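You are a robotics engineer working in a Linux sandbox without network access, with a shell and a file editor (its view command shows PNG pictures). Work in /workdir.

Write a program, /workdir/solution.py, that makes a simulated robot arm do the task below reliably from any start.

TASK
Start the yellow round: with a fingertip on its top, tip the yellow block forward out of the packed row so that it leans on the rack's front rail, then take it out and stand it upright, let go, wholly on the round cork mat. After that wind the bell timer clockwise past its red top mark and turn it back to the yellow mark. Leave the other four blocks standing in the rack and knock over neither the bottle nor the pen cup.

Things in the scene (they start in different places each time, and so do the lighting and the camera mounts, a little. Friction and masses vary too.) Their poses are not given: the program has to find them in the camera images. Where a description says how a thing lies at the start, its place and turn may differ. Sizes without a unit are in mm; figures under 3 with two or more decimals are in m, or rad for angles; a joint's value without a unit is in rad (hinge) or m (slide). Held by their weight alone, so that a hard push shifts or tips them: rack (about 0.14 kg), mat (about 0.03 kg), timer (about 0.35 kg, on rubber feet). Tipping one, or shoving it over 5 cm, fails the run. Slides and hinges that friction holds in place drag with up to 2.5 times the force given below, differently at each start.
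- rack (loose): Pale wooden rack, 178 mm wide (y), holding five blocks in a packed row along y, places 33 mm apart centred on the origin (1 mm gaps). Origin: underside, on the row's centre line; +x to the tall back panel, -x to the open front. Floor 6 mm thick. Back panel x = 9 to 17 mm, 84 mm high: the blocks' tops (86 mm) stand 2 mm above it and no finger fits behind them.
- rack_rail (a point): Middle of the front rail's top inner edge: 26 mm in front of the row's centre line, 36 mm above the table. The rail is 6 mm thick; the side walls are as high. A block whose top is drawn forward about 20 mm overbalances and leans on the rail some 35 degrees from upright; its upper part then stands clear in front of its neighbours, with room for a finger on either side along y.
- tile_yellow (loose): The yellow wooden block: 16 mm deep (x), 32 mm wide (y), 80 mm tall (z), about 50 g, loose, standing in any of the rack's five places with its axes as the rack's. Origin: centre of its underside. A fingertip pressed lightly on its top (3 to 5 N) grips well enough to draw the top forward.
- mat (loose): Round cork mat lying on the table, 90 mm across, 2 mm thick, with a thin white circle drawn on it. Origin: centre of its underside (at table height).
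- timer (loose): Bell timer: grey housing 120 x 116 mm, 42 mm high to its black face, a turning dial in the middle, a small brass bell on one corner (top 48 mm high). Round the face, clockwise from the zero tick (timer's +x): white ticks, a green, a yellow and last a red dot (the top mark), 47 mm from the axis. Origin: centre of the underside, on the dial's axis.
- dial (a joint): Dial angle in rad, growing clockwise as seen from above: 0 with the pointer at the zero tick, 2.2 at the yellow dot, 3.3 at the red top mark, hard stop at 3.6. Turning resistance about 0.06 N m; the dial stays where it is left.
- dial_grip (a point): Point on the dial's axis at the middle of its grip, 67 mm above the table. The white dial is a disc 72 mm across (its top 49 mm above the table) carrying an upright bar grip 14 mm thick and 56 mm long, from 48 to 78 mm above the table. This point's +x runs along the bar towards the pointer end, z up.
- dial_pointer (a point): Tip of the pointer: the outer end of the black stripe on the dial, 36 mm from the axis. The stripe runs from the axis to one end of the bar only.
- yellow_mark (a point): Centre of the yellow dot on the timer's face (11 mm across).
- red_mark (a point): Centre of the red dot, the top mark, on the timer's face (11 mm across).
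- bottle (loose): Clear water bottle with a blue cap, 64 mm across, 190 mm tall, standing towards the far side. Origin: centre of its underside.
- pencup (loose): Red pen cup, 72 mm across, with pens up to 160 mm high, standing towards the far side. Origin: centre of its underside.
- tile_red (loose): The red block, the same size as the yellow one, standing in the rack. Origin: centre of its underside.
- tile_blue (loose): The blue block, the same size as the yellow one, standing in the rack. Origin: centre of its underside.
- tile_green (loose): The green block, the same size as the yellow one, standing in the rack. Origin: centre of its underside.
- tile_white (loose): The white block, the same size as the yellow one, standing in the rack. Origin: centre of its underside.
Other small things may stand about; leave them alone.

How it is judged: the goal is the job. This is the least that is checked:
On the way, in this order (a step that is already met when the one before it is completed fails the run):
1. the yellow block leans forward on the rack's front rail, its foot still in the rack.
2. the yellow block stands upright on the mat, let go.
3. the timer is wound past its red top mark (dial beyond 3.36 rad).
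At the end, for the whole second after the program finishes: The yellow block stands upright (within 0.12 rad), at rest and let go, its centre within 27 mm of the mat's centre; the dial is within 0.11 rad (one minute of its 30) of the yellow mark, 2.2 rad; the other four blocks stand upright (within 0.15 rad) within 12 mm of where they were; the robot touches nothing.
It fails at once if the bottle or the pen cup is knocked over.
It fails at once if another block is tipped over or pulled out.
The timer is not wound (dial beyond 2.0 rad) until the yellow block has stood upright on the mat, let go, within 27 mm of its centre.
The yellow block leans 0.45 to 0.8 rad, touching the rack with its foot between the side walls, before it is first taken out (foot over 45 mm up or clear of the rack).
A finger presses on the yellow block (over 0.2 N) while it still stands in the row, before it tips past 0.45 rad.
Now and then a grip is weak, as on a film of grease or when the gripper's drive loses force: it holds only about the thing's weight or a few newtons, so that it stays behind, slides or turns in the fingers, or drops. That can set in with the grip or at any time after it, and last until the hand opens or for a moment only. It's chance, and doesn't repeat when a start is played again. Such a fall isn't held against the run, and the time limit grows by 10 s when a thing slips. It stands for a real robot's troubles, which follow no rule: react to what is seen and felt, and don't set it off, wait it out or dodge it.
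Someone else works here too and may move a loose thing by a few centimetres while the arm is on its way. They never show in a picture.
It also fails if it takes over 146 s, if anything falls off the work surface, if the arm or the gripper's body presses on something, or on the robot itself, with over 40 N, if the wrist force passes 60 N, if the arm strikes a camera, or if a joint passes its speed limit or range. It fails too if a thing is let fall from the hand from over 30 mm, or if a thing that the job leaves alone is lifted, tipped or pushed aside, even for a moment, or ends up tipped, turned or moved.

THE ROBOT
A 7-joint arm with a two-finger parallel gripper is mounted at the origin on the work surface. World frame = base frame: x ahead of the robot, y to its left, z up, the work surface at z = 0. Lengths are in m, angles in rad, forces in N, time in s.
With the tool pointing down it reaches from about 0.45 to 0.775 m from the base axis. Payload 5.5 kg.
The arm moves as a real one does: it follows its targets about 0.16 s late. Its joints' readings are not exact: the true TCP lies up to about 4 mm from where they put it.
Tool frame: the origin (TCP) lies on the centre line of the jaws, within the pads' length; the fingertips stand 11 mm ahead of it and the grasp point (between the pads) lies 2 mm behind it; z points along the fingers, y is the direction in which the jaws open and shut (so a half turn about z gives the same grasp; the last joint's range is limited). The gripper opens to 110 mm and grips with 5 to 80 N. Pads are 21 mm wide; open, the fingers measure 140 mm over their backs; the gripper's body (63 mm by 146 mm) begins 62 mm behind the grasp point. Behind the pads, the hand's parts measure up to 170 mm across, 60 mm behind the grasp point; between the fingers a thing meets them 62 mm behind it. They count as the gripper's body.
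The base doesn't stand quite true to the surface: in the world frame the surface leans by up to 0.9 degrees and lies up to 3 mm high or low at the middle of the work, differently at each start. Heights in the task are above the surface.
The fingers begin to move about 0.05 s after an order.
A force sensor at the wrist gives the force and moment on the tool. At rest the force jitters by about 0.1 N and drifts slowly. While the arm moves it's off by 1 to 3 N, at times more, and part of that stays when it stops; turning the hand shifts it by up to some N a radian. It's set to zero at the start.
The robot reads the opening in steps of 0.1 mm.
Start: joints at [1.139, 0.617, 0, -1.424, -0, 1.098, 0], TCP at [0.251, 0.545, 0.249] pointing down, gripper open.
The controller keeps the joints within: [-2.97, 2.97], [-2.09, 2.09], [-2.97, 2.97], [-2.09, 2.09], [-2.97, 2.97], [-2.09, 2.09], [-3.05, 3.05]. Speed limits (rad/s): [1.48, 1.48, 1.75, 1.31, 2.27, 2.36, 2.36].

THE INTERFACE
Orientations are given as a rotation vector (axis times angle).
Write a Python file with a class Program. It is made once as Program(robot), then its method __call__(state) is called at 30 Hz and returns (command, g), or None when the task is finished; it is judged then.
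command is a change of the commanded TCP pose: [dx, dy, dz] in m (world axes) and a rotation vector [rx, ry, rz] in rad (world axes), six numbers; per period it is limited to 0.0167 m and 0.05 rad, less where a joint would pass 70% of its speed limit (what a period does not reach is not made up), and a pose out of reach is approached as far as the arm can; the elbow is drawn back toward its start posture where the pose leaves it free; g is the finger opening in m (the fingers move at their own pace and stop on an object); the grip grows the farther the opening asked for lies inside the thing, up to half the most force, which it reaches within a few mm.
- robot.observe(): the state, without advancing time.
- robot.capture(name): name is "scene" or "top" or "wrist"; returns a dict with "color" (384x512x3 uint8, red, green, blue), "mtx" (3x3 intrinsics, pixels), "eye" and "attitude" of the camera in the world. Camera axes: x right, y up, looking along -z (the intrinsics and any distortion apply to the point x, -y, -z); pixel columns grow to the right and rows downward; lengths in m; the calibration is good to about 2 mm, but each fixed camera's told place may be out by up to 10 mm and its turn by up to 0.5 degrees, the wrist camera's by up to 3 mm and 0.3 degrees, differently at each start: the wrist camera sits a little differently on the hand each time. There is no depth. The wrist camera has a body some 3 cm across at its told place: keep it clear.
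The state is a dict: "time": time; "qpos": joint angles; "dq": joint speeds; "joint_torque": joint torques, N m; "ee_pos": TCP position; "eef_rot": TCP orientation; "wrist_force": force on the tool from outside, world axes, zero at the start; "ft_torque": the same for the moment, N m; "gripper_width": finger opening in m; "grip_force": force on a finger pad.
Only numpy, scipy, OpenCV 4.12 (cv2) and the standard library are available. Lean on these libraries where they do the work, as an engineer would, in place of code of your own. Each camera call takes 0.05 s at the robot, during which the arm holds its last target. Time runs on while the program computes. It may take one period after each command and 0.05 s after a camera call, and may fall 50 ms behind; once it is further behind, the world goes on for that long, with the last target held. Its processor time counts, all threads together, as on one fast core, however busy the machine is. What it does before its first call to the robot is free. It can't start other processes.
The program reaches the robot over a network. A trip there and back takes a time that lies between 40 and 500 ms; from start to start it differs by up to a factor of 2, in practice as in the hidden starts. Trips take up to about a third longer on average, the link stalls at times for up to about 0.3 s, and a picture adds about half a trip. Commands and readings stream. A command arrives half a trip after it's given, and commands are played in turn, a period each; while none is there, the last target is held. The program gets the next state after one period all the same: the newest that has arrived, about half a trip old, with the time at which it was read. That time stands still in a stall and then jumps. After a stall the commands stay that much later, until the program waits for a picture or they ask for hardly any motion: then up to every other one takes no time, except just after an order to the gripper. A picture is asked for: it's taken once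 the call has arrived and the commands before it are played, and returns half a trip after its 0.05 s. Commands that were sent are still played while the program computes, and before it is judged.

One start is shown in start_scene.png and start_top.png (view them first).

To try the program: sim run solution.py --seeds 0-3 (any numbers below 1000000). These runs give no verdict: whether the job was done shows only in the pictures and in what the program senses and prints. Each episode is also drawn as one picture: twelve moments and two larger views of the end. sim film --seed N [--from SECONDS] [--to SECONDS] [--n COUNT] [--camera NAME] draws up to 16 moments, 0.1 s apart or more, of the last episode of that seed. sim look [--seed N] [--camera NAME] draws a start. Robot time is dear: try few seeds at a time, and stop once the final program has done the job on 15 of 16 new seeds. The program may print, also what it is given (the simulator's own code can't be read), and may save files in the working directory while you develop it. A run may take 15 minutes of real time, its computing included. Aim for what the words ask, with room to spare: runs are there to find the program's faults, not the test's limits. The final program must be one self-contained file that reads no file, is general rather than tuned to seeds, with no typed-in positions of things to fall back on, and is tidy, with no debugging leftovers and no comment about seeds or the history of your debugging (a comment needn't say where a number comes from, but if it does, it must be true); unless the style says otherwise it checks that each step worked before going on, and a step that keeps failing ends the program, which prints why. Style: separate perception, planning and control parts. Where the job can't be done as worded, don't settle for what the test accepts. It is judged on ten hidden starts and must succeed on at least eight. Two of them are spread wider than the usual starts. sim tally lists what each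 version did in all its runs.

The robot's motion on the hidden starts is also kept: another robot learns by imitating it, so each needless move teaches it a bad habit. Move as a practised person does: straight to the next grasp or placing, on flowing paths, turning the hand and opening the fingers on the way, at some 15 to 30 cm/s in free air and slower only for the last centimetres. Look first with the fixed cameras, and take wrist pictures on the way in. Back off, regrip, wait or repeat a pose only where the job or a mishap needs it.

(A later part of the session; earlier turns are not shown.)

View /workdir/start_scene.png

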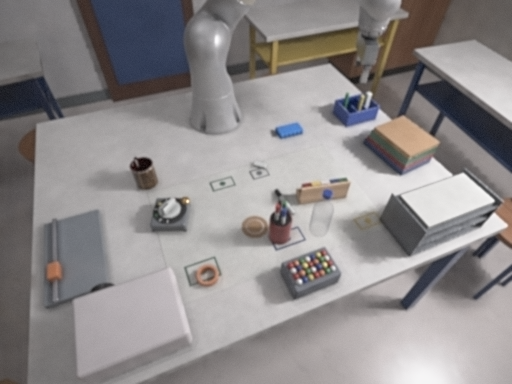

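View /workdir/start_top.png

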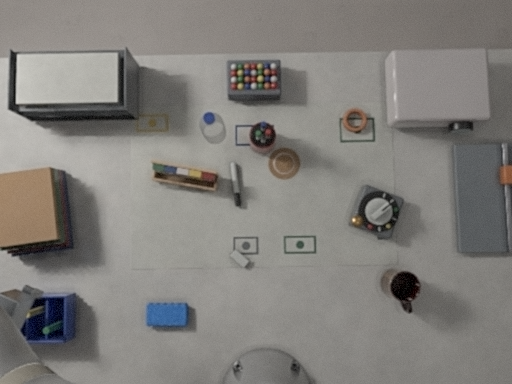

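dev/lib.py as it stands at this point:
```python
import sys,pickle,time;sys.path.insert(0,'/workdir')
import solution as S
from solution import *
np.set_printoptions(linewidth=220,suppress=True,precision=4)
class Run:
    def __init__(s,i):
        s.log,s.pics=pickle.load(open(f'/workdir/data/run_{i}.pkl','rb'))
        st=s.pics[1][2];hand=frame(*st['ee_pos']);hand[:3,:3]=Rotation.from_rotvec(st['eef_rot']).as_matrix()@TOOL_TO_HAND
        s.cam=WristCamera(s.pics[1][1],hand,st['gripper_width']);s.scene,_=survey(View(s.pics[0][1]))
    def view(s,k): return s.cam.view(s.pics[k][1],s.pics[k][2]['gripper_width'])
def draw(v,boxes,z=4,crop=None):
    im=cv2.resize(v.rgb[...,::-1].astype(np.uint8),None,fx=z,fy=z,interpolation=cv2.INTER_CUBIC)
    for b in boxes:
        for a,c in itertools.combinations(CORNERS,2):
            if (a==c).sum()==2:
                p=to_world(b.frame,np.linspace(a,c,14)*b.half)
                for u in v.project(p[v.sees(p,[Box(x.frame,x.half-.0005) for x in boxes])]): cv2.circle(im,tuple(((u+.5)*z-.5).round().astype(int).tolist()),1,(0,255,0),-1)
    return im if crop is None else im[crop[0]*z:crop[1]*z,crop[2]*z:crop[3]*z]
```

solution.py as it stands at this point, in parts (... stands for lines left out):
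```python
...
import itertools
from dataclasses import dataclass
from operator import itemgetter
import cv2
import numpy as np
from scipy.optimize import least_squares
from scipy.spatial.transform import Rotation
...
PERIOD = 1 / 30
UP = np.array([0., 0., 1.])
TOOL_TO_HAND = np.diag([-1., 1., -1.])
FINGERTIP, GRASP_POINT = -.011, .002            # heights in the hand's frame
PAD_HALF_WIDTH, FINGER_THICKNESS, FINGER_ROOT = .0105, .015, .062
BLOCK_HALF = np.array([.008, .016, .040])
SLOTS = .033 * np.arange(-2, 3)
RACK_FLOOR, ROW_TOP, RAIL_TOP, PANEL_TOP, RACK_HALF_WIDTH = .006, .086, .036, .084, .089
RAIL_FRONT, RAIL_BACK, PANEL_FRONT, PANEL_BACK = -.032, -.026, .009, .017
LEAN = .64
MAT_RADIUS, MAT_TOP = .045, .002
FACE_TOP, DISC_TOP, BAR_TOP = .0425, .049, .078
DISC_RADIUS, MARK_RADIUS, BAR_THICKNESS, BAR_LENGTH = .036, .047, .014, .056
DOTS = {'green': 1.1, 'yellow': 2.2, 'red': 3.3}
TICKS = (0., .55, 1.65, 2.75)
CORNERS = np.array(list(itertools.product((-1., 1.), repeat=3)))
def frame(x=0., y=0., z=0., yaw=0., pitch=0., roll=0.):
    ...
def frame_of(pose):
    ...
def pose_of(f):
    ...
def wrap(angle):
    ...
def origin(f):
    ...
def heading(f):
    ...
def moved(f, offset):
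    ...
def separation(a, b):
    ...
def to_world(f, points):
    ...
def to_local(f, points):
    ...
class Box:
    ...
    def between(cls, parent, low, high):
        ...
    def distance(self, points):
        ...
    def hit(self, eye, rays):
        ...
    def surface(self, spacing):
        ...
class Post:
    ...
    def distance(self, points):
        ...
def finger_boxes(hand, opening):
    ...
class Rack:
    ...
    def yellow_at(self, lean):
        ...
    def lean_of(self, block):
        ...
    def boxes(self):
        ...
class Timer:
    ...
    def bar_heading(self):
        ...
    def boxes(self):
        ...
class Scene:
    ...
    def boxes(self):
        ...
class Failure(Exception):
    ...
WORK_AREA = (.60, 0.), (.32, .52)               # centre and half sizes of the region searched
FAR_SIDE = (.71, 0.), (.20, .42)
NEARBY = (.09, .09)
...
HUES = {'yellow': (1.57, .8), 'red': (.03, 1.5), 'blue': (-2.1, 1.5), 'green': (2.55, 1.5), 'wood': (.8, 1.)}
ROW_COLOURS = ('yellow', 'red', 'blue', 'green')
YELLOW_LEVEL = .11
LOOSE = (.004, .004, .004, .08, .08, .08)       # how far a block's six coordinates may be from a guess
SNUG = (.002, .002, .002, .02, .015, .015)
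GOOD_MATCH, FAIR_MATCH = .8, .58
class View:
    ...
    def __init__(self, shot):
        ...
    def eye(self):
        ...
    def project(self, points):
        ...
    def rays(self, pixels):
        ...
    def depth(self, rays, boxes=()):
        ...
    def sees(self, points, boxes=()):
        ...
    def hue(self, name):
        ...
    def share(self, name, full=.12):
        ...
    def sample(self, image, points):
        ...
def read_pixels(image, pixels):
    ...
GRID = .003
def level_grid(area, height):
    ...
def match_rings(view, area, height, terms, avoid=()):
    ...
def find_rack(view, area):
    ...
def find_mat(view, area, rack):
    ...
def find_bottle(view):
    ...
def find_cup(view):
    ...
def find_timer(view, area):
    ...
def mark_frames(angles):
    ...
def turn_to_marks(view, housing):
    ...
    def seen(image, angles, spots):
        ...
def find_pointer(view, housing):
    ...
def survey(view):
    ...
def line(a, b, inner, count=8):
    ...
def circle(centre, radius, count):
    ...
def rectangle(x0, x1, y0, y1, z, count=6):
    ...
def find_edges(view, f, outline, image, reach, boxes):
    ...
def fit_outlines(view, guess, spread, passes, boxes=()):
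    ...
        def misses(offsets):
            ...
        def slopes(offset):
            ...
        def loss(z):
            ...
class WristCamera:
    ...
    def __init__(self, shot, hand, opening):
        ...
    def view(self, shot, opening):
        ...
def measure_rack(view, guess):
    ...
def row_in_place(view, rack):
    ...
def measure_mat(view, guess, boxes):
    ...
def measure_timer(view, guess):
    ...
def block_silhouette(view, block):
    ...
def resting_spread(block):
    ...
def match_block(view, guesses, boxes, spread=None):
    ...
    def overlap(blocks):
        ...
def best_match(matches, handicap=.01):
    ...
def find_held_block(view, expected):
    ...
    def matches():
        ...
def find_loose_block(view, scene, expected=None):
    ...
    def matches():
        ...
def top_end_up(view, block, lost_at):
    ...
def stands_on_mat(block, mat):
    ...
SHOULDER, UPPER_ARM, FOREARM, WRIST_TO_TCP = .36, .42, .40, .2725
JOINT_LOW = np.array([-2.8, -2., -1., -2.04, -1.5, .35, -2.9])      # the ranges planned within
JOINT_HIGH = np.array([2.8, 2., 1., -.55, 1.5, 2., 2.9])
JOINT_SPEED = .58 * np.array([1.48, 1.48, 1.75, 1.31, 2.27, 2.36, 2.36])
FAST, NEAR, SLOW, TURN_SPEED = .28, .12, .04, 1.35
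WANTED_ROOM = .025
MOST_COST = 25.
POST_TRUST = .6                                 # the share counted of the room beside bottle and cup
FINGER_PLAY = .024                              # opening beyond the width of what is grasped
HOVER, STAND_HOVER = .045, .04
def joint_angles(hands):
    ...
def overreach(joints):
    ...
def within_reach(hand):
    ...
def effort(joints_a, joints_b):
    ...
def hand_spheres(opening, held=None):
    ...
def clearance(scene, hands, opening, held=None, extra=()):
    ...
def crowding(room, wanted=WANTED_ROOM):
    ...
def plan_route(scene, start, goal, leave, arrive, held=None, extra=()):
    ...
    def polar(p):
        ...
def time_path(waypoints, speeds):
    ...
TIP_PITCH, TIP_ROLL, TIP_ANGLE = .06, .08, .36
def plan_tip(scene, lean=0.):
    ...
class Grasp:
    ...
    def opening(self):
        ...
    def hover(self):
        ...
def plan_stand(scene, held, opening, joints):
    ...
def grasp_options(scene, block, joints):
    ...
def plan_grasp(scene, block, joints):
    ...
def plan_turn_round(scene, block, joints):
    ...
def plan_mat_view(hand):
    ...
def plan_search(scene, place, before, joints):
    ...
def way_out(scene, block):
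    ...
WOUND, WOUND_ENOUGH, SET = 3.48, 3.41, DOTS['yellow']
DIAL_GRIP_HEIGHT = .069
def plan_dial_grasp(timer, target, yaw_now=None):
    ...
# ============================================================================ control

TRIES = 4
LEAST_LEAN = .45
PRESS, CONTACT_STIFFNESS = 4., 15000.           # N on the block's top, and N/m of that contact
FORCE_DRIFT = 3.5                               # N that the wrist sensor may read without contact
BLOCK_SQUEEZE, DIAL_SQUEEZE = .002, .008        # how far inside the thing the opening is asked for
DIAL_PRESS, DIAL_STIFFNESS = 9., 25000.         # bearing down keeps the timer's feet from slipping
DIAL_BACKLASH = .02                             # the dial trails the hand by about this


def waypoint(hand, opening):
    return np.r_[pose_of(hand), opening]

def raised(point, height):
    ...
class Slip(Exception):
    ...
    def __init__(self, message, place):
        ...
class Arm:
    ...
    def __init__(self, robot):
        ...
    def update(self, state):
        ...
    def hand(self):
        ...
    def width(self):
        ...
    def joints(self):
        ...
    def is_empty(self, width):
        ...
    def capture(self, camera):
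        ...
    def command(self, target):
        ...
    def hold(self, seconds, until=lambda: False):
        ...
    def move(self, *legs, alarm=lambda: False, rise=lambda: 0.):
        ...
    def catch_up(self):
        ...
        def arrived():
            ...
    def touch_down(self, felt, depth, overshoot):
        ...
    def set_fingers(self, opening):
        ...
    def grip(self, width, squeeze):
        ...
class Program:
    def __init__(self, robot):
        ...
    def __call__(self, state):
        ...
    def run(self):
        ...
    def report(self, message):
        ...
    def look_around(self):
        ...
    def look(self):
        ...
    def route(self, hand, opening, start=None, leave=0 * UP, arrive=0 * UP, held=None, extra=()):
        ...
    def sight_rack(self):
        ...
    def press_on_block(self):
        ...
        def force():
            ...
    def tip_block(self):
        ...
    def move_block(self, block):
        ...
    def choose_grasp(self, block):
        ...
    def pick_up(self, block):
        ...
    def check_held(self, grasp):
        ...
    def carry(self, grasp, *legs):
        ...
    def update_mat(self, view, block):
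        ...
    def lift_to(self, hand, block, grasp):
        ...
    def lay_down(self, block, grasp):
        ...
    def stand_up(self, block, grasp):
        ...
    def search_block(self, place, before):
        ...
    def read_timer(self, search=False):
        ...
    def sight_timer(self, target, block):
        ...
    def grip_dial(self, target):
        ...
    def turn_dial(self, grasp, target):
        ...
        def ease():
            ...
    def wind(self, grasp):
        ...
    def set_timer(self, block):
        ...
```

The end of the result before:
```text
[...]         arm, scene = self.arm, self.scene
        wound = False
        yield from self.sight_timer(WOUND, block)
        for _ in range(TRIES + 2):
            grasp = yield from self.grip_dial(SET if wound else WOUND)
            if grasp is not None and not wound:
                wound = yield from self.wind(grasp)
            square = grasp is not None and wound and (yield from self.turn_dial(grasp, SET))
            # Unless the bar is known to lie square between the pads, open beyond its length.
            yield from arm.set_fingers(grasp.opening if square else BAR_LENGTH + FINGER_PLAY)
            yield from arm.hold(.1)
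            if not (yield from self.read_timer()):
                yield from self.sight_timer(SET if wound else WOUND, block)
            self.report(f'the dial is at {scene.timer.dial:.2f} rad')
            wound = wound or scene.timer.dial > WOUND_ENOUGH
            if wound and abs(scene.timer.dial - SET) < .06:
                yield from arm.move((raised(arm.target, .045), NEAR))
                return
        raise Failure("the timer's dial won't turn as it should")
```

```bash
cd /workdir/dev && cat wrap.txt; cat > t20.py <<'E'
from lib import *
i=int(sys.argv[1]); t0=float(sys.argv[2])
log,pics=pickle.load(open(f'/workdir/data/run_{i}.pkl','rb'))
print([ (round(log[min(p[3],len(log)-1)][0]['time'],2)) for p in pics])
for l in log[::4]:
    s=l[0]
    if s['time']>t0: print(f"{s['time']:.2f} p={np.round(s['ee_pos']*1e3,1)} q7={s['qpos'][6]:.2f} F={np.round(s['wrist_force'],1)} M={np.round(s['ft_torque'],2)} w={s['gripper_width']*1e3:.1f} g={s['grip_force']:.0f}")
E
python3 t20.py 18 16
```

```text

import pickle as _p, os as _o, time as _t, traceback as _tb
_P=Program
np.set_printoptions(linewidth=220,suppress=True,precision=4)
class _R:
    def __init__(s,r): s.r=r; s.pics=[]; s.prog=None
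    def observe(s): return s.r.observe()
    def capture(s,n):
        c=s.r.capture(n); st=s.r.observe(); s.pics.append((n,c,st,len(s.prog.log))); return c
class Program(_P):
    def __init__(s,r):
        s.rec=_R(r); s.rec.prog=s; s.log=[]; s.notes=[]; super().__init__(s.rec)
    def __call__(s,st):
        try: c=super().__call__(st)
        except Exception: print(_tb.format_exc()); c=None
        s.log.append((st,s.arm.target.copy()))
        if c is None:
            i=0
            while _o.path.exists(f'/workdir/data/run_{i}.pkl'): i+=1
            _p.dump((s.log,s.rec.pics),open(f'/workdir/data/run_{i}.pkl','wb')); print('saved run',i,'delay',round(s.arm.delay,2))
        return c
    def press_on_block(s):
        r=s.scene.rack; n=len(s.log)
        h=yield from super().press_on_block()
        print('  rack',pose_of(r.frame).round(4),'slot',r.slots['yellow'],'height',h and round(h*1e3,2),'grip',round(s.arm.state['grip_force'],1))
        return h
    def stand_up(s,b,g):
        m=s.scene.mat.copy();h0=g.held.copy()
        print('  grasp',pose_of(g.hand).round(3),'force',round(s.arm.state['grip_force'],1),round(s.arm.width,4))
        b=yield from super().stand_up(b,g)
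        print('  mat',m.round(4),s.scene.mat.round(4),'held change',pose_of(np.linalg.inv(h0)@g.held).round(4),'place',s.arm.target.round(4),'block',pose_of(b).round(4))
        return b
    def read_timer(s,search=False):
        t=s.scene.timer
        ok=yield from super().read_timer(search)
        print('  timer',ok,pose_of(t.frame)[:4].round(4),round(t.dial,3),'->',pose_of(s.scene.timer.frame)[:4].round(4),round(s.scene.timer.dial,3),'w',round(s.arm.width,4),'q7',s.arm.state['qpos'][6].round(2))
        return ok
[0.0, 0.0, 2.84, 5.65, 8.06, 11.88, 14.38, 16.88, 20.62, 25.43, 26.78, 27.61, 29.68, 31.81]
16.08 p=[561.5 -39.3 134.6] q7=-0.24 F=[0.9 0.1 0.3] M=[ 0.19 -0.65 -0.  ] w=62.2 g=0
16.22 p=[551.3 -59.7 141.4] q7=-0.32 F=[0.5 0.8 0.7] M=[ 0.22 -0.58 -0.01] w=64.3 g=0
16.35 p=[539.3 -80.1 146.3] q7=-0.40 F=[ 0.2 -0.1 -0.8] M=[ 0.22 -0.48 -0.01] w=66.6 g=0
16.48 p=[ 525.4 -100.6  149.7] q7=-0.50 F=[ 1.3 -0.3  0.2] M=[ 0.23 -0.41  0.01] w=69.0 g=0
16.62 p=[ 508.  -122.9  151.6] q7=-0.62 F=[-0.2  0.3 -0. ] M=[ 0.2  -0.31 -0.01] w=71.7 g=0
16.76 p=[ 489.4 -143.7  151.4] q7=-0.76 F=[-0.5 -0.7  0.1] M=[ 0.15 -0.19 -0.  ] w=74.5 g=0
16.88 p=[ 471.5 -161.3  148.9] q7=-0.91 F=[ 0.2  0.1 -0.3] M=[ 0.09 -0.1  -0.01] w=76.8 g=0
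17.56 p=[ 436.  -190.9  124.1] q7=-1.22 F=[ 0.1  0.1 -0.1] M=[ 0.01 -0.   -0.  ] w=80.0 g=0
17.68 p=[ 435.9 -190.9  124. ] q7=-1.23 F=[ 0.1  0.  -0.2] M=[ 0.01 -0.01 -0.  ] w=80.0 g=0
17.82 p=[ 435.9 -191.   124. ] q7=-1.23 F=[ 0.3  0.  -0.2] M=[ 0.02 -0.01 -0.  ] w=80.0 g=0
17.95 p=[ 435.7 -191.2  122. ] q7=-1.23 F=[0.2 0.3 0.8] M=[ 0.02 -0.01 -0.01] w=80.0 g=0
18.09 p=[ 434.5 -192.3  113. ] q7=-1.25 F=[-0.3  0.2  0.4] M=[-0.   -0.01  0.  ] w=80.0 g=0
18.22 p=[ 433.3 -193.4  100.2] q7=-1.27 F=[ 0.3 -0.5  0.1] M=[ 0.01 -0.    0.  ] w=80.0 g=0
18.36 p=[ 432.6 -194.    84.6] q7=-1.28 F=[-0.3  0.2 -1.1] M=[ 0.    0.   -0.01] w=80.0 g=0
18.48 p=[ 432.4 -194.1   75.6] q7=-1.28 F=[ 0.2 -0.4 -1.6] M=[ 0.02 -0.   -0.02] w=80.0 g=0
18.62 p=[ 432.3 -194.1   71.6] q7=-1.28 F=[ 0.2 -0.  -0.6] M=[ 0.01 -0.02  0.  ] w=80.0 g=0
18.75 p=[ 432.3 -194.1   70.7] q7=-1.29 F=[ 0.2  0.1 -0.1] M=[ 0.02 -0.01 -0.01] w=67.9 g=0
18.87 p=[ 432.3 -194.1   70.6] q7=-1.29 F=[0.5 0.3 3.6] M=[ 0.16  0.19 -0.02] w=55.7 g=40
19.02 p=[ 432.3 -194.1   70.6] q7=-1.29 F=[-0.4  0.3  4. ] M=[ 0.12  0.21 -0.03] w=55.7 g=40
19.15 p=[ 432.3 -194.1   70.6] q7=-1.30 F=[-0.5  0.2  4.2] M=[ 0.12  0.22 -0.03] w=55.7 g=40
19.28 p=[ 432.3 -194.1   70.5] q7=-1.30 F=[-1.5  0.8  9.7] M=[0.22 0.43 0.09] w=55.7 g=40
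19.41 p=[ 432.4 -194.1   70.5] q7=-1.29 F=[-2.3  1.2 13.3] M=[0.27 0.6  0.16] w=55.7 g=40
19.55 p=[ 432.4 -194.2   70.4] q7=-1.22 F=[-2.6 -0.  15.3] M=[0.1  0.61 0.16] w=55.7 g=40
19.68 p=[ 432.3 -194.2   70.4] q7=-1.10 F=[-2.7 -1.3 15.3] M=[-0.27  0.6   0.17] w=55.7 g=40
19.82 p=[ 432.3 -194.3   70.4] q7=-0.96 F=[-2.8 -2.9 14.8] M=[-0.62  0.67  0.15] w=55.7 g=40
19.96 p=[ 432.3 -194.4   70.4] q7=-0.83 F=[-2.6 -3.8 12.5] M=[-1.04  0.7   0.17] w=55.7 g=40
20.08 p=[ 432.2 -194.2   70.3] q7=-0.70 F=[ 0.5  0.6 -0.4] M=[ 0.03 -0.    0.  ] w=64.9 g=0
20.22 p=[ 432.2 -194.1   70.2] q7=-0.56 F=[-0.2  0.3 -0.1] M=[0.02 0.01 0.  ] w=77.2 g=0
20.34 p=[ 432.2 -194.1   70.2] q7=-0.43 F=[-0.2 -0.1  0.2] M=[ 0.02 -0.01  0.01] w=78.0 g=0
20.49 p=[ 432.2 -194.1   70.3] q7=-0.27 F=[-0.3 -0.   0.2] M=[ 0.01 -0.01 -0.01] w=78.0 g=0
20.62 p=[ 432.3 -194.1   70.3] q7=-0.17 F=[ 0.2 -0.   0.2] M=[ 0.02 -0.   -0.02] w=78.0 g=0
21.23 p=[ 432.3 -194.1   70.4] q7=-0.09 F=[ 0.2  0.2 -0.1] M=[ 0.01 -0.   -0.01] w=80.0 g=0
21.37 p=[ 432.3 -194.1   70.4] q7=-0.09 F=[ 0.2  0.1 -0.1] M=[ 0.01  0.01 -0.01] w=80.0 g=0
21.50 p=[ 432.3 -194.1   70.4] q7=-0.09 F=[ 0.1  0.1 -0.4] M=[ 0. -0. -0.] w=80.0 g=0
21.63 p=[ 432.3 -194.    72.4] q7=-0.09 F=[ 0.2  0.4 -1.1] M=[ 0.01 -0.   -0.01] w=80.0 g=0
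21.77 p=[ 432.3 -194.    81.2] q7=-0.08 F=[ 0.1  0.9 -1. ] M=[ 0.01 -0.01 -0.01] w=80.0 g=0
21.91 p=[ 432.4 -194.1   94. ] q7=-0.08 F=[-0.2  0.5  0.4] M=[ 0.01 -0.01 -0.02] w=80.0 g=0
22.04 p=[ 432.3 -194.1  100.4] q7=-0.15 F=[-0.   0.1  0.6] M=[-0.01  0.01 -0.01] w=80.0 g=0
22.18 p=[ 432.  -194.3  102.1] q7=-0.27 F=[-0.2  0.6 -0.7] M=[ 0.01 -0.   -0.01] w=80.0 g=0
22.30 p=[ 431.8 -194.5  102.5] q7=-0.39 F=[ 0.4  0.4 -0.4] M=[-0.   -0.01 -0.  ] w=80.0 g=0
22.44 p=[ 431.7 -194.7  102.1] q7=-0.53 F=[ 0.3 -0.   0.3] M=[ 0.01 -0.02 -0.  ] w=80.0 g=0
22.57 p=[ 431.7 -194.9   97.8] q7=-0.62 F=[0.4 0.1 0.3] M=[0.01 0.01 0.01] w=80.0 g=0
22.70 p=[ 431.7 -195.    86.6] q7=-0.66 F=[0.3 0.5 0.4] M=[ 0.01 -0.01  0.  ] w=80.0 g=0
22.82 p=[ 431.7 -194.9   76.3] q7=-0.67 F=[-0.6  0.3 -1.5] M=[ 0.01 -0.01  0.01] w=80.0 g=0
22.96 p=[ 431.6 -194.8   71.3] q7=-0.68 F=[-0.1  0.5 -0.8] M=[ 0.01  0.   -0.01] w=80.0 g=0
23.10 p=[ 431.6 -194.9   70. ] q7=-0.68 F=[ 0.2  0.2 -0.4] M=[ 0.01 -0.01 -0.02] w=72.1 g=0
23.24 p=[ 431.7 -194.8   69.8] q7=-0.67 F=[ 0.7 -0.6  2.4] M=[-0.07  0.09  0.04] w=55.7 g=40
23.36 p=[ 431.7 -194.9   69.8] q7=-0.67 F=[-0.7  0.5  3. ] M=[0.05 0.15 0.01] w=55.7 g=40
23.50 p=[ 431.7 -194.9   69.8] q7=-0.67 F=[-0.7  0.6  3.5] M=[0.04 0.19 0.02] w=55.7 g=40
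23.63 p=[ 431.7 -194.9   69.7] q7=-0.67 F=[-1.1  0.8  6.8] M=[0.12 0.29 0.04] w=55.7 g=40
23.77 p=[ 431.7 -194.9   69.7] q7=-0.66 F=[-2.3  1.6 12.5] M=[0.26 0.53 0.14] w=55.7 g=40
23.90 p=[ 431.6 -194.9   69.6] q7=-0.61 F=[-3.3  1.9 15.5] M=[0.3  0.68 0.17] w=55.7 g=40
24.03 p=[ 431.6 -194.9   69.6] q7=-0.50 F=[-4.2  2.  17.4] M=[0.15 0.81 0.16] w=55.7 g=40
24.18 p=[ 431.6 -194.9   69.6] q7=-0.36 F=[-4.6  0.9 17.1] M=[-0.04  0.93  0.17] w=55.7 g=40
24.30 p=[ 431.5 -194.9   69.6] q7=-0.23 F=[-3.8  0.9 16.2] M=[-0.16  1.05  0.16] w=55.7 g=40
24.43 p=[ 431.5 -194.9   69.6] q7=-0.09 F=[-3.8  0.9 14.5] M=[-0.26  1.13  0.16] w=55.7 g=40
24.57 p=[ 431.5 -194.9   69.6] q7=0.06 F=[-4.9  0.6 13.3] M=[-0.33  1.21  0.18] w=55.7 g=40
24.68 p=[ 431.4 -194.9   69.6] q7=0.18 F=[-3.9  0.5 11.4] M=[-0.37  1.24  0.17] w=55.7 g=40
24.83 p=[ 431.5 -194.9   69.6] q7=0.34 F=[-1.6  0.3  8.9] M=[-0.39  0.9   0.16] w=55.7 g=40
24.96 p=[ 431.6 -195.    69.6] q7=0.48 F=[ 0.7 -0.3  5.7] M=[-0.54  0.62  0.1 ] w=55.7 g=40
25.10 p=[ 431.7 -195.    69.7] q7=0.64 F=[ 0.5 -1.3  5.9] M=[-0.6   0.64  0.15] w=55.7 g=40
25.23 p=[ 431.6 -195.    69.7] q7=0.79 F=[ 0.2 -1.6  6.8] M=[-0.52  0.7   0.15] w=55.7 g=40
25.37 p=[ 431.6 -195.    69.7] q7=0.94 F=[-0.3 -1.7  6.4] M=[-0.43  0.8   0.15] w=55.7 g=40
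25.99 p=[ 431.7 -195.    69.7] q7=1.35 F=[-0.3 -1.8  6.1] M=[-0.28  0.85  0.14] w=55.7 g=40
26.12 p=[ 431.6 -195.    69.7] q7=1.36 F=[-0.2 -2.1  5.8] M=[-0.29  0.86  0.14] w=55.7 g=40
26.26 p=[ 431.6 -195.    69.7] q7=1.36 F=[-0.3 -1.8  5.9] M=[-0.28  0.85  0.16] w=55.7 g=40
26.38 p=[ 431.7 -195.    69.7] q7=1.37 F=[-0.4 -1.8  5.6] M=[-0.23  0.83  0.16] w=55.7 g=40
26.52 p=[ 431.6 -195.    69.7] q7=1.43 F=[-0.6 -1.5  5.2] M=[-0.07  0.82  0.15] w=55.7 g=40
26.64 p=[ 431.6 -195.    69.6] q7=1.54 F=[ 0.9 -1.8  6.2] M=[-0.04  0.58  0.15] w=55.7 g=40
26.78 p=[ 431.7 -195.    69.6] q7=1.70 F=[ 0.6 -1.1  6.3] M=[0.01 0.51 0.16] w=55.7 g=40
27.40 p=[ 431.7 -195.1   69.6] q7=2.04 F=[-0.3 -3.   5.9] M=[-0.41  0.57  0.14] w=55.7 g=40
27.53 p=[ 431.7 -195.1   69.6] q7=2.04 F=[-0.2 -3.3  5.9] M=[-0.41  0.58  0.14] w=55.7 g=40
28.15 p=[ 431.6 -194.9   69.5] q7=2.07 F=[ 0.2  0.1 -0.1] M=[ 0.   -0.01 -0.  ] w=80.0 g=0
28.27 p=[ 431.7 -194.9   69.5] q7=2.07 F=[ 0.   0.2 -0.3] M=[ 0.01 -0.01  0.  ] w=80.0 g=0
28.41 p=[ 431.7 -194.9   69.5] q7=2.07 F=[ 0.3  0.  -0.1] M=[ 0.   -0.    0.01] w=80.0 g=0
28.54 p=[ 431.6 -194.9   69.5] q7=2.08 F=[ 0.3  0.  -0.1] M=[ 0.02 -0.    0.01] w=80.0 g=0
28.68 p=[ 431.2 -194.9   69.8] q7=2.09 F=[ 0.1 -0.  -0.1] M=[ 0.01 -0.    0.  ] w=80.0 g=0
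28.80 p=[ 431. -195.   70.] q7=2.10 F=[ 0.2 -0.  -0.2] M=[ 0.01 -0.01  0.01] w=80.0 g=0
28.95 p=[ 430.9 -195.    70.1] q7=2.12 F=[ 0.2 -0.3 -0.2] M=[0.01 0.01 0.01] w=71.2 g=0
29.06 p=[ 430.9 -195.    70.1] q7=2.13 F=[ 0.2 -0.2 -0.1] M=[ 0.   -0.01  0.01] w=57.2 g=0
29.21 p=[ 430.9 -195.    70.1] q7=2.14 F=[ 0.3 -0.1  0.9] M=[ 0.05 -0.02  0.02] w=55.7 g=40
29.35 p=[ 430.9 -195.    70.1] q7=2.15 F=[0.6 0.2 0.7] M=[ 0.12 -0.06  0.01] w=55.7 g=40
29.48 p=[ 430.9 -195.    70.1] q7=2.16 F=[0.4 0.3 1.5] M=[ 0.17 -0.05  0.01] w=55.7 g=40
29.61 p=[ 430.9 -195.    70. ] q7=2.17 F=[-0.9  1.2  8.7] M=[0.32 0.25 0.15] w=55.7 g=40
30.24 p=[ 430.9 -195.    70. ] q7=2.45 F=[-3.4  1.1 15.9] M=[0.17 0.75 0.15] w=55.7 g=40
30.38 p=[ 430.9 -195.    70. ] q7=2.45 F=[-3.3  1.3 15.8] M=[0.15 0.75 0.16] w=55.7 g=40
30.51 p=[ 430.9 -195.    70. ] q7=2.45 F=[-3.4  1.3 15.6] M=[0.15 0.75 0.15] w=55.7 g=40
30.63 p=[ 430.9 -195.    70. ] q7=2.45 F=[-2.5  2.  14.9] M=[ 0.34  0.59 -0.15] w=55.7 g=40
30.78 p=[ 430.9 -194.9   70. ] q7=2.41 F=[-1.6  2.3 16.3] M=[ 0.45  0.37 -0.17] w=55.7 g=40
30.91 p=[ 430.9 -194.9   70. ] q7=2.32 F=[ 0.6  3.3 15.9] M=[ 0.67  0.06 -0.15] w=55.7 g=40
31.04 p=[ 431.  -194.9   70. ] q7=2.20 F=[ 1.3  3.3 15.5] M=[ 0.88 -0.17 -0.16] w=55.7 g=40
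31.18 p=[ 431.  -194.8   70. ] q7=2.07 F=[ 1.7  4.2 13.9] M=[ 1.04 -0.32 -0.16] w=55.7 g=40
31.30 p=[ 431.  -194.8   70. ] q7=1.95 F=[ 2.9  4.7 11.8] M=[ 1.15 -0.42 -0.16] w=55.7 g=40
31.43 p=[ 431.1 -194.8   70.1] q7=1.83 F=[ 3.5  4.5 11. ] M=[ 1.23 -0.53 -0.15] w=55.7 g=40
31.57 p=[ 431.1 -194.7   70.1] q7=1.68 F=[ 4.   3.6 10.2] M=[ 1.19 -0.56 -0.16] w=55.7 g=40
31.72 p=[ 431.1 -194.8   70.2] q7=1.57 F=[3.9 4.1 8.1] M=[ 1.07 -0.4  -0.13] w=55.7 g=40
32.32 p=[ 430.9 -195.    70.1] q7=1.51 F=[ 0.3  0.1 -0.2] M=[ 0.01 -0.    0.  ] w=80.0 g=0
32.45 p=[ 430.9 -195.    70.1] q7=1.51 F=[ 0.2  0.3 -0.2] M=[ 0.02 -0.01  0.  ] w=80.0 g=0
32.58 p=[ 430.9 -195.    70.1] q7=1.51 F=[ 0.2  0.2 -0.2] M=[0.01 0.   0.01] w=80.0 g=0
32.72 p=[ 430.9 -194.9   70.2] q7=1.51 F=[ 0.1  0.1 -0.8] M=[ 0.02 -0.   -0.  ] w=80.0 g=0
32.87 p=[ 430.8 -195.    74. ] q7=1.51 F=[ 0.5  0.2 -1.1] M=[ 0.   -0.01  0.01] w=80.0 g=0
32.99 p=[ 430.8 -194.9   83.5] q7=1.51 F=[ 0.6  0.2 -0.3] M=[-0.    0.    0.01] w=80.0 g=0
```

```bash
cd /workdir && sed -i "s/^DIAL_PRESS, DIAL_STIFFNESS = 9., 25000.         #/DIAL_PRESS, DIAL_STIFFNESS = 14., 25000.        #/" solution.py && grep -n "^DIAL_PRESS" solution.py && sim run solution.py --seeds 3000-3003; cat dev/ends.py
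```

```text
1001:DIAL_PRESS, DIAL_STIFFNESS = 14., 25000.        # bearing down keeps the timer's feet from slipping
seed 3000: ran (28.49 s, 0.33 s of it while the program computed)
  peaks (forces smoothed over 0.04 s; joint_speed as a share of its limit): {'wrist_N': 17.45, 'joint_speed': 0.53}; upsets: ['mat was moved 17 mm at 4.5 s']
  printed:
      9.1 s  the yellow block leans 0.66 rad on the rail
     16.5 s  the yellow block stands 1 mm from the mat's centre
     23.8 s  the timer is wound to 3.48 rad
     26.1 s  the dial is at 2.20 rad
     26.8 s  done
seed 3001: ran (30.08 s, 0.31 s of it while the program computed)
  peaks (forces smoothed over 0.04 s; joint_speed as a share of its limit): {'wrist_N': 18.57, 'joint_speed': 0.53}
  printed:
      9.8 s  the yellow block leans 0.65 rad on the rail
     17.2 s  the yellow block stands 2 mm from the mat's centre
     25.2 s  the timer is wound to 3.47 rad
     27.6 s  the dial is at 2.21 rad
     28.3 s  done
seed 3002: ran (27.57 s, 0.16 s of it while the program computed)
  peaks (forces smoothed over 0.04 s; joint_speed as a share of its limit): {'wrist_N': 17.57, 'joint_speed': 0.52}
  printed:
      8.2 s  the yellow block leans 0.65 rad on the rail
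     15.5 s  the yellow block stands 0 mm from the mat's centre
     23.2 s  the timer is wound to 3.48 rad
     25.3 s  the dial is at 2.20 rad
     26.0 s  done
seed 3003: ran (28.08 s, 0.26 s of it while the program computed)
  peaks (forces smoothed over 0.04 s; joint_speed as a share of its limit): {'wrist_N': 18.6, 'joint_speed': 0.58}
  printed:
      9.0 s  the yellow block leans 0.65 rad on the rail
     15.6 s  the yellow block stands 1 mm from the mat's centre
     23.4 s  the timer is wound to 3.50 rad
     25.7 s  the dial is at 2.19 rad
     26.4 s  done
seed 3000 drawn, picture: /workdir/pics/film_30_3000.png
seed 3001 drawn, picture: /workdir/pics/film_30_3001.png
seed 3002 drawn, picture: /workdir/pics/film_30_3002.png
seed 3003 drawn, picture: /workdir/pics/film_30_3003.png
4 run
import sys,cv2,glob,numpy as np,os
ims=[]
for s in sys.argv[1:]:
    f=max(glob.glob(f'/workdir/pics/film_*_{s}.png'),key=os.path.getmtime);im=cv2.imread(f)[675:]
    im=np.hstack([cv2.resize(im[60:380,100:480],(404,340)),cv2.resize(im[60:330,700:1120],(529,340),interpolation=cv2.INTER_CUBIC)]);cv2.putText(im,s,(5,25),0,.8,(0,255,255),2);ims.append(im)
cv2.imwrite('/workdir/pics/ends.png',np.vstack([np.hstack(ims[i:i+2]) for i in range(0,len(ims),2)]))
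```

```bash
cd /workdir && python3 dev/ends.py 3000 3001 3002 3003
```

View /workdir/pics/ends.png

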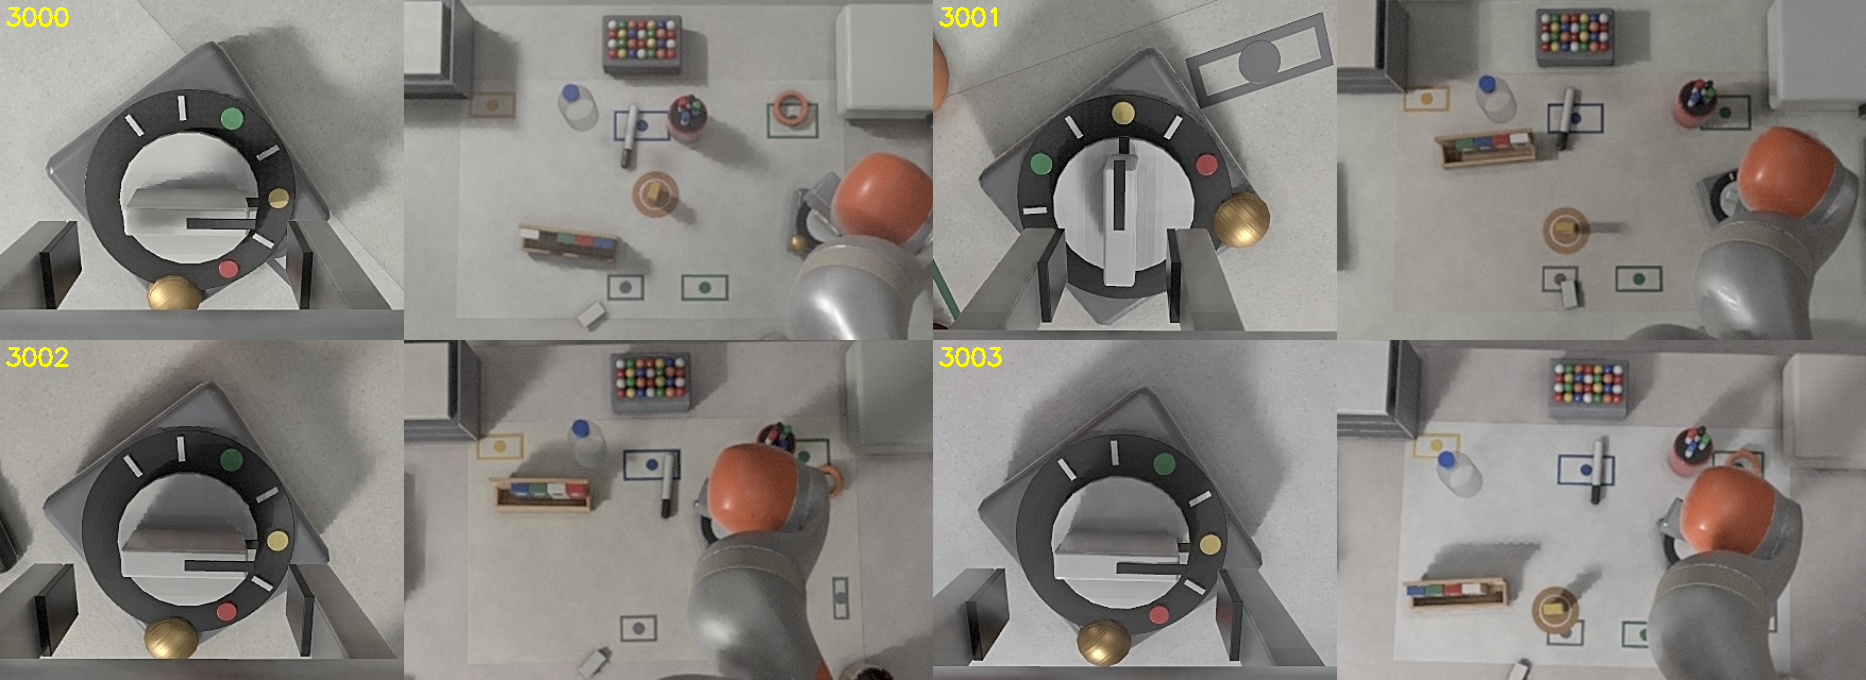

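```bash
cd /workdir && sim run solution.py --seeds 3004-3007; python3 dev/ends.py 3004 3005 3006 3007
```

View /workdir/pics/ends.png

```text
seed 3004: ran (29.41 s, 0.22 s of it while the program computed)
  peaks (forces smoothed over 0.04 s; joint_speed as a share of its limit): {'wrist_N': 18.8, 'joint_speed': 0.53}
  printed:
      9.7 s  the yellow block leans 0.64 rad on the rail
     16.8 s  the yellow block stands 2 mm from the mat's centre
     24.6 s  the timer is wound to 3.48 rad
     26.9 s  the dial is at 2.21 rad
     27.6 s  done
seed 3005: ran (30.28 s, 0.26 s of it while the program computed)
  peaks (forces smoothed over 0.04 s; joint_speed as a share of its limit): {'wrist_N': 20.95, 'joint_speed': 0.58}; upsets: ['mat was moved 35 mm at 5.6 s']
  printed:
     10.5 s  the yellow block leans 0.65 rad on the rail
     17.8 s  the yellow block stands 1 mm from the mat's centre
     25.3 s  the timer is wound to 3.49 rad
     27.7 s  the dial is at 2.21 rad
     28.4 s  done
seed 3006: ran (30.07 s, 0.4 s of it while the program computed)
  peaks (forces smoothed over 0.04 s; joint_speed as a share of its limit): {'wrist_N': 21.18, 'joint_speed': 0.51}; upsets: ['mat was moved 27 mm at 13.0 s']
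  printed:
      9.5 s  the yellow block leans 0.65 rad on the rail
     17.8 s  the yellow block stands 0 mm from the mat's centre
     25.3 s  the timer is wound to 3.48 rad
     27.6 s  the dial is at 2.22 rad
     28.3 s  done
seed 3007: ran (28.25 s, 0.32 s of it while the program computed)
  peaks (forces smoothed over 0.04 s; joint_speed as a share of its limit): {'wrist_N': 26.45, 'joint_speed': 0.58}; upsets: ['mat was moved 22 mm at 11.9 s']
  printed:
      8.5 s  the yellow block leans 0.65 rad on the rail
     16.4 s  the yellow block stands 0 mm from the mat's centre
     23.6 s  the timer is wound to 3.49 rad
     25.9 s  the dial is at 2.20 rad
     26.6 s  done
seed 3004 drawn, picture: /workdir/pics/film_34_3004.png
seed 3005 drawn, picture: /workdir/pics/film_34_3005.png
seed 3006 drawn, picture: /workdir/pics/film_34_3006.png
seed 3007 drawn, picture: /workdir/pics/film_34_3007.png
4 run
```

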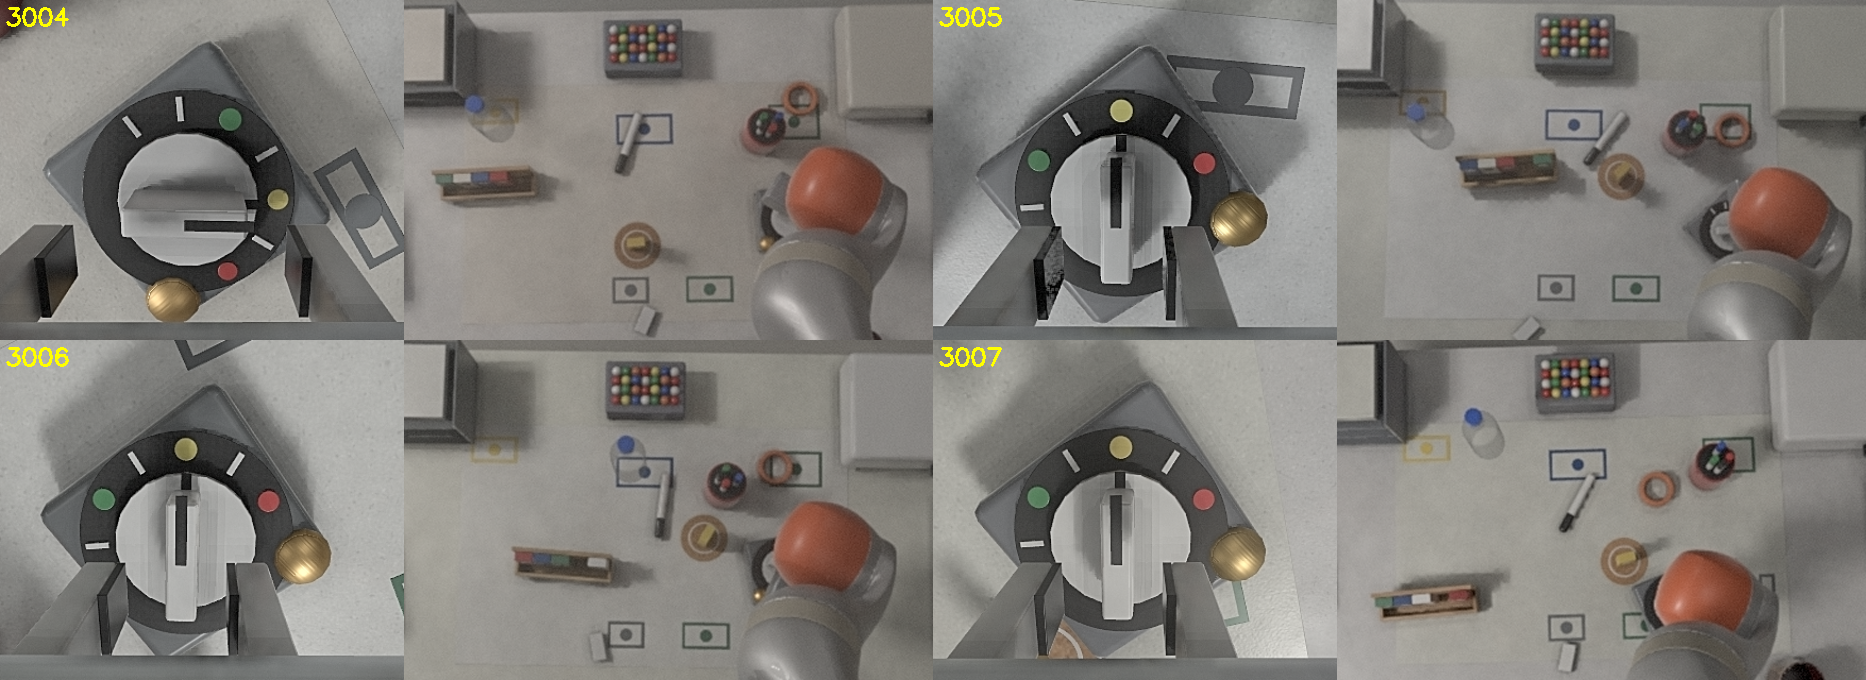

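```bash
cd /workdir && sim run solution.py --seeds 3008-3011; python3 dev/ends.py 3008 3009 3010 3011
```

View /workdir/pics/ends.png

```text
seed 3008: ran (32.15 s, 0.46 s of it while the program computed)
  peaks (forces smoothed over 0.04 s; joint_speed as a share of its limit): {'wrist_N': 16.94, 'joint_speed': 0.58}
  printed:
      9.7 s  the yellow block leans 0.65 rad on the rail
     18.6 s  the yellow block stands 1 mm from the mat's centre
     27.2 s  the timer is wound to 3.49 rad
     29.6 s  the dial is at 2.21 rad
     30.4 s  done
seed 3009: ran (27.17 s, 0.28 s of it while the program computed)
  peaks (forces smoothed over 0.04 s; joint_speed as a share of its limit): {'wrist_N': 21.9, 'joint_speed': 0.58}; upsets: ['mat was moved 21 mm at 2.9 s']
  printed:
      7.9 s  the yellow block leans 0.65 rad on the rail
     14.8 s  the yellow block stands 2 mm from the mat's centre
     22.7 s  the timer is wound to 3.50 rad
     24.9 s  the dial is at 2.20 rad
     25.6 s  done
seed 3010: ran (26.24 s, 0.27 s of it while the program computed)
  peaks (forces smoothed over 0.04 s; joint_speed as a share of its limit): {'wrist_N': 17.4, 'joint_speed': 0.62}; upsets: ['mat was moved 18 mm at 11.5 s']
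  printed:
      8.2 s  the yellow block leans 0.64 rad on the rail
     15.1 s  the yellow block stands 0 mm from the mat's centre
     21.8 s  the timer is wound to 3.50 rad
     23.9 s  the dial is at 2.20 rad
     24.6 s  done
seed 3011: ran (28.03 s, 0.26 s of it while the program computed)
  peaks (forces smoothed over 0.04 s; joint_speed as a share of its limit): {'wrist_N': 16.86, 'joint_speed': 0.53}; upsets: ['mat was moved 27 mm at 12.2 s']
  printed:
      9.1 s  the yellow block leans 0.64 rad on the rail
     16.4 s  the yellow block stands 1 mm from the mat's centre
     23.4 s  the timer is wound to 3.48 rad
     25.6 s  the dial is at 2.21 rad
     26.4 s  done
seed 3008 drawn, picture: /workdir/pics/film_38_3008.png
seed 3009 drawn, picture: /workdir/pics/film_38_3009.png
seed 3010 drawn, picture: /workdir/pics/film_38_3010.png
seed 3011 drawn, picture: /workdir/pics/film_38_3011.png
4 run
```

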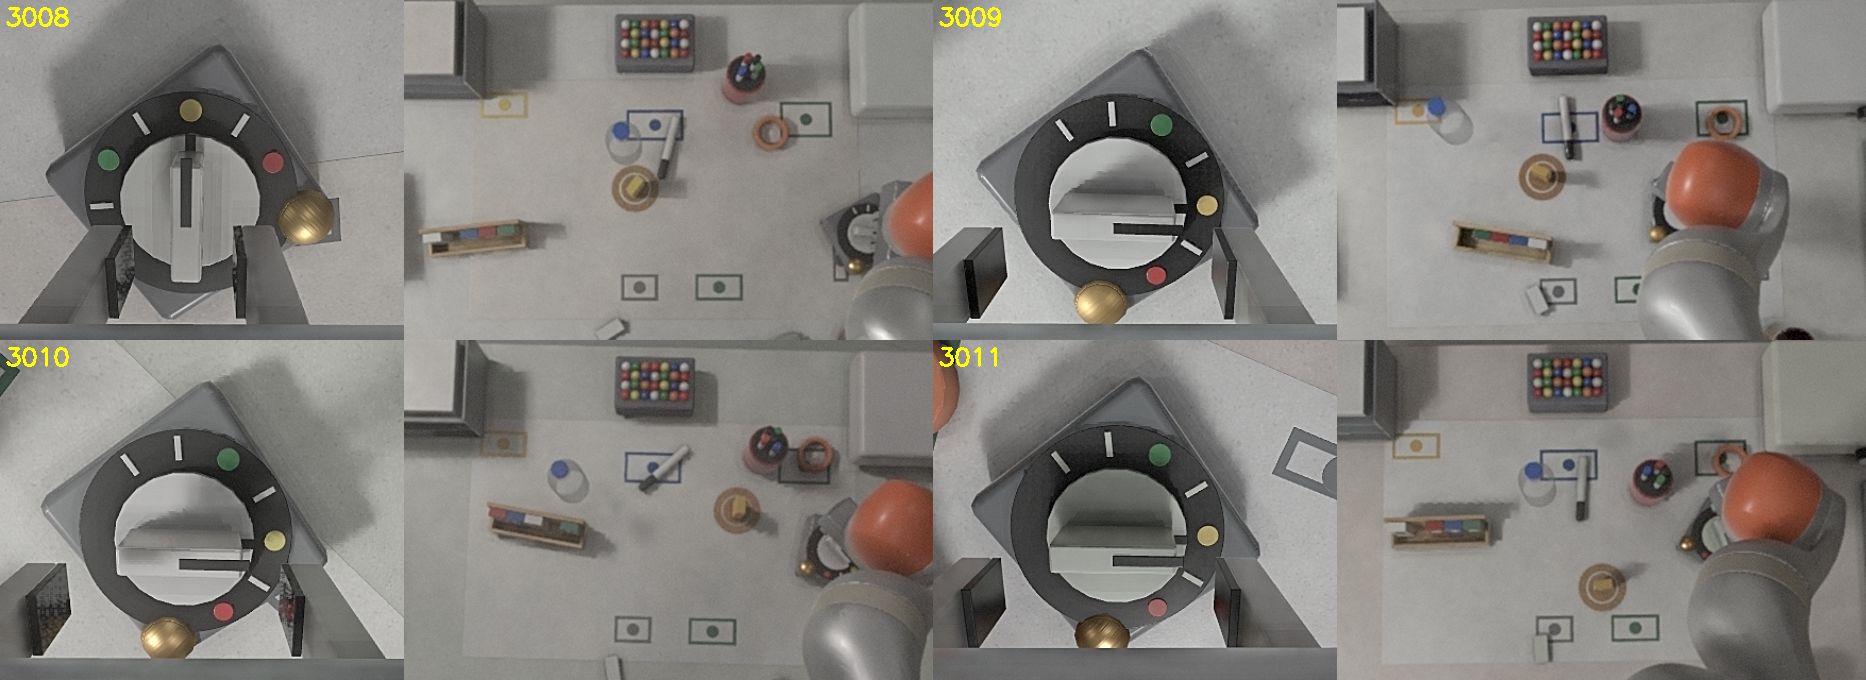

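```bash
cd /workdir && sim run solution.py --seeds 3012-3015; python3 dev/ends.py 3012 3013 3014 3015; sim tally | tail -4
```

View /workdir/pics/ends.png

```text
seed 3012: ran (28.52 s, 0.26 s of it while the program computed)
  peaks (forces smoothed over 0.04 s; joint_speed as a share of its limit): {'wrist_N': 22.13, 'joint_speed': 0.58}
  printed:
      9.3 s  the yellow block leans 0.64 rad on the rail
     16.3 s  the yellow block stands 0 mm from the mat's centre
     23.8 s  the timer is wound to 3.49 rad
     26.1 s  the dial is at 2.20 rad
     26.8 s  done
seed 3013: ran (27.18 s, 0.28 s of it while the program computed)
  peaks (forces smoothed over 0.04 s; joint_speed as a share of its limit): {'wrist_N': 16.79, 'joint_speed': 0.52}
  printed:
      8.6 s  the yellow block leans 0.64 rad on the rail
     15.8 s  the yellow block stands 1 mm from the mat's centre
     22.6 s  the timer is wound to 3.49 rad
     24.8 s  the dial is at 2.22 rad
     25.5 s  done
seed 3014: ran (29.34 s, 0.2 s of it while the program computed)
  peaks (forces smoothed over 0.04 s; joint_speed as a share of its limit): {'wrist_N': 18.16, 'joint_speed': 0.56}; upsets: ['mat was moved 22 mm at 3.8 s']
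  printed:
      9.4 s  the yellow block leans 0.65 rad on the rail
     16.6 s  the yellow block stands 1 mm from the mat's centre
     24.5 s  the timer is wound to 3.49 rad
     26.9 s  the dial is at 2.21 rad
     27.6 s  done
seed 3015: ran (29.03 s, 0.27 s of it while the program computed)
  peaks (forces smoothed over 0.04 s; joint_speed as a share of its limit): {'wrist_N': 15.7, 'joint_speed': 0.54}; upsets: ['mat was moved 17 mm at 12.9 s']
  printed:
      9.2 s  the yellow block leans 0.65 rad on the rail
     17.1 s  the yellow block stands 0 mm from the mat's centre
     24.2 s  the timer is wound to 3.49 rad
     26.6 s  the dial is at 2.21 rad
     27.3 s  done
seed 3012 drawn, picture: /workdir/pics/film_42_3012.png
seed 3013 drawn, picture: /workdir/pics/film_42_3013.png
seed 3014 drawn, picture: /workdir/pics/film_42_3014.png
seed 3015 drawn, picture: /workdir/pics/film_42_3015.png
4 run
version 7, dev/rec.py: 4 runs, on seeds 8-10,12; peak wrist force 16 N, highest fall 102 mm, largest shift of a thing to be left alone 0 mm
version 8, solution.py: 4 runs, on seeds 2000-2003; peak wrist force 21 N, highest fall 1 mm, largest shift of a thing to be left alone 0 mm
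version 9, dev/rec.py: 2 runs, on seeds 2002-2003; peak wrist force 18 N, highest fall 0 mm, largest shift of a thing to be left alone 0 mm
version 10, solution.py as it stands: 16 runs, on seeds 3000-3015; peak wrist force 26 N, highest fall 0 mm, largest shift of a thing to be left alone 0 mm
```

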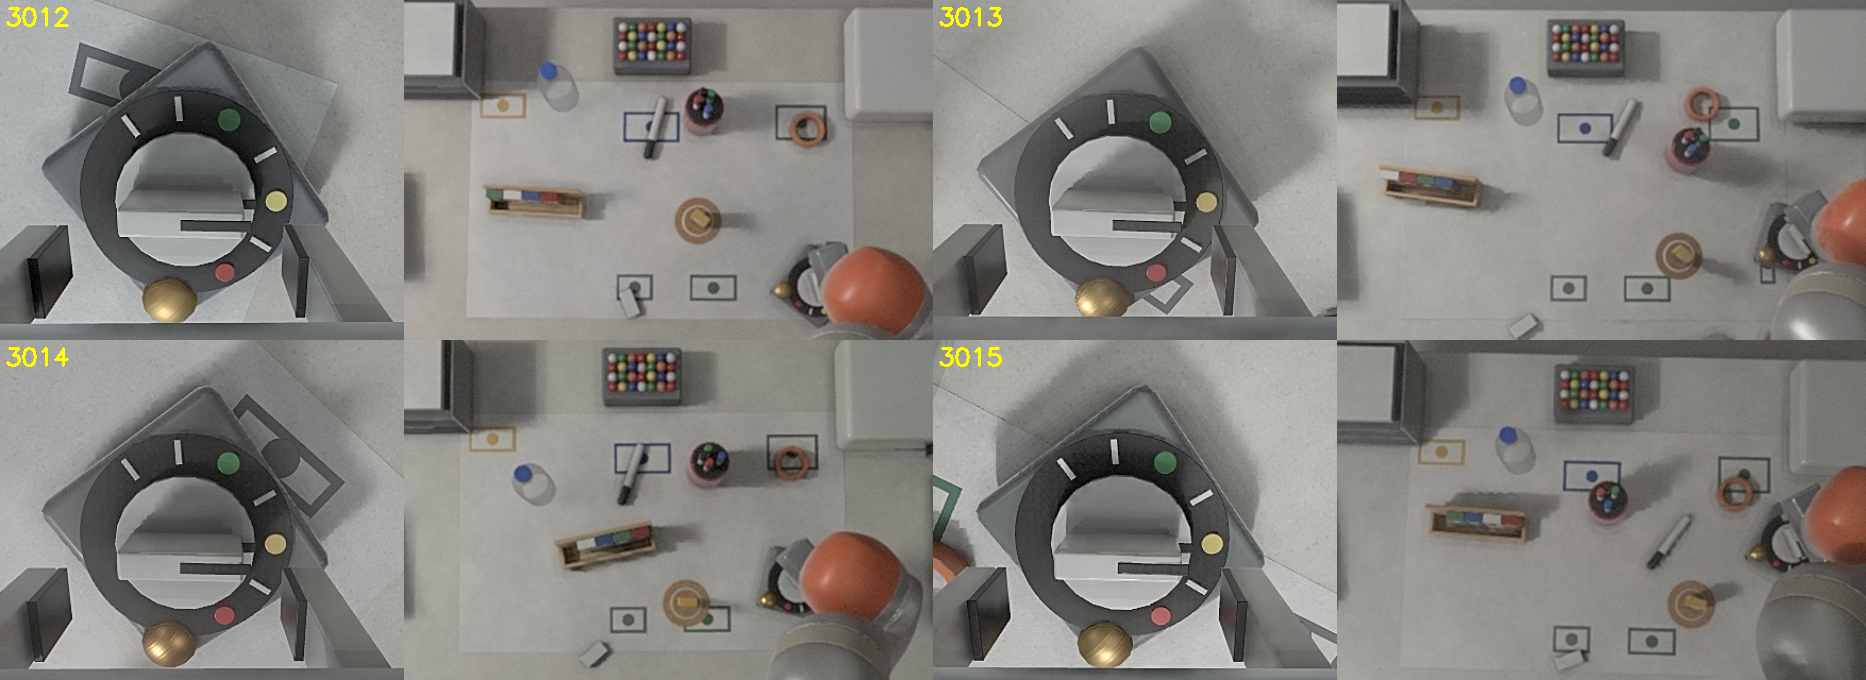

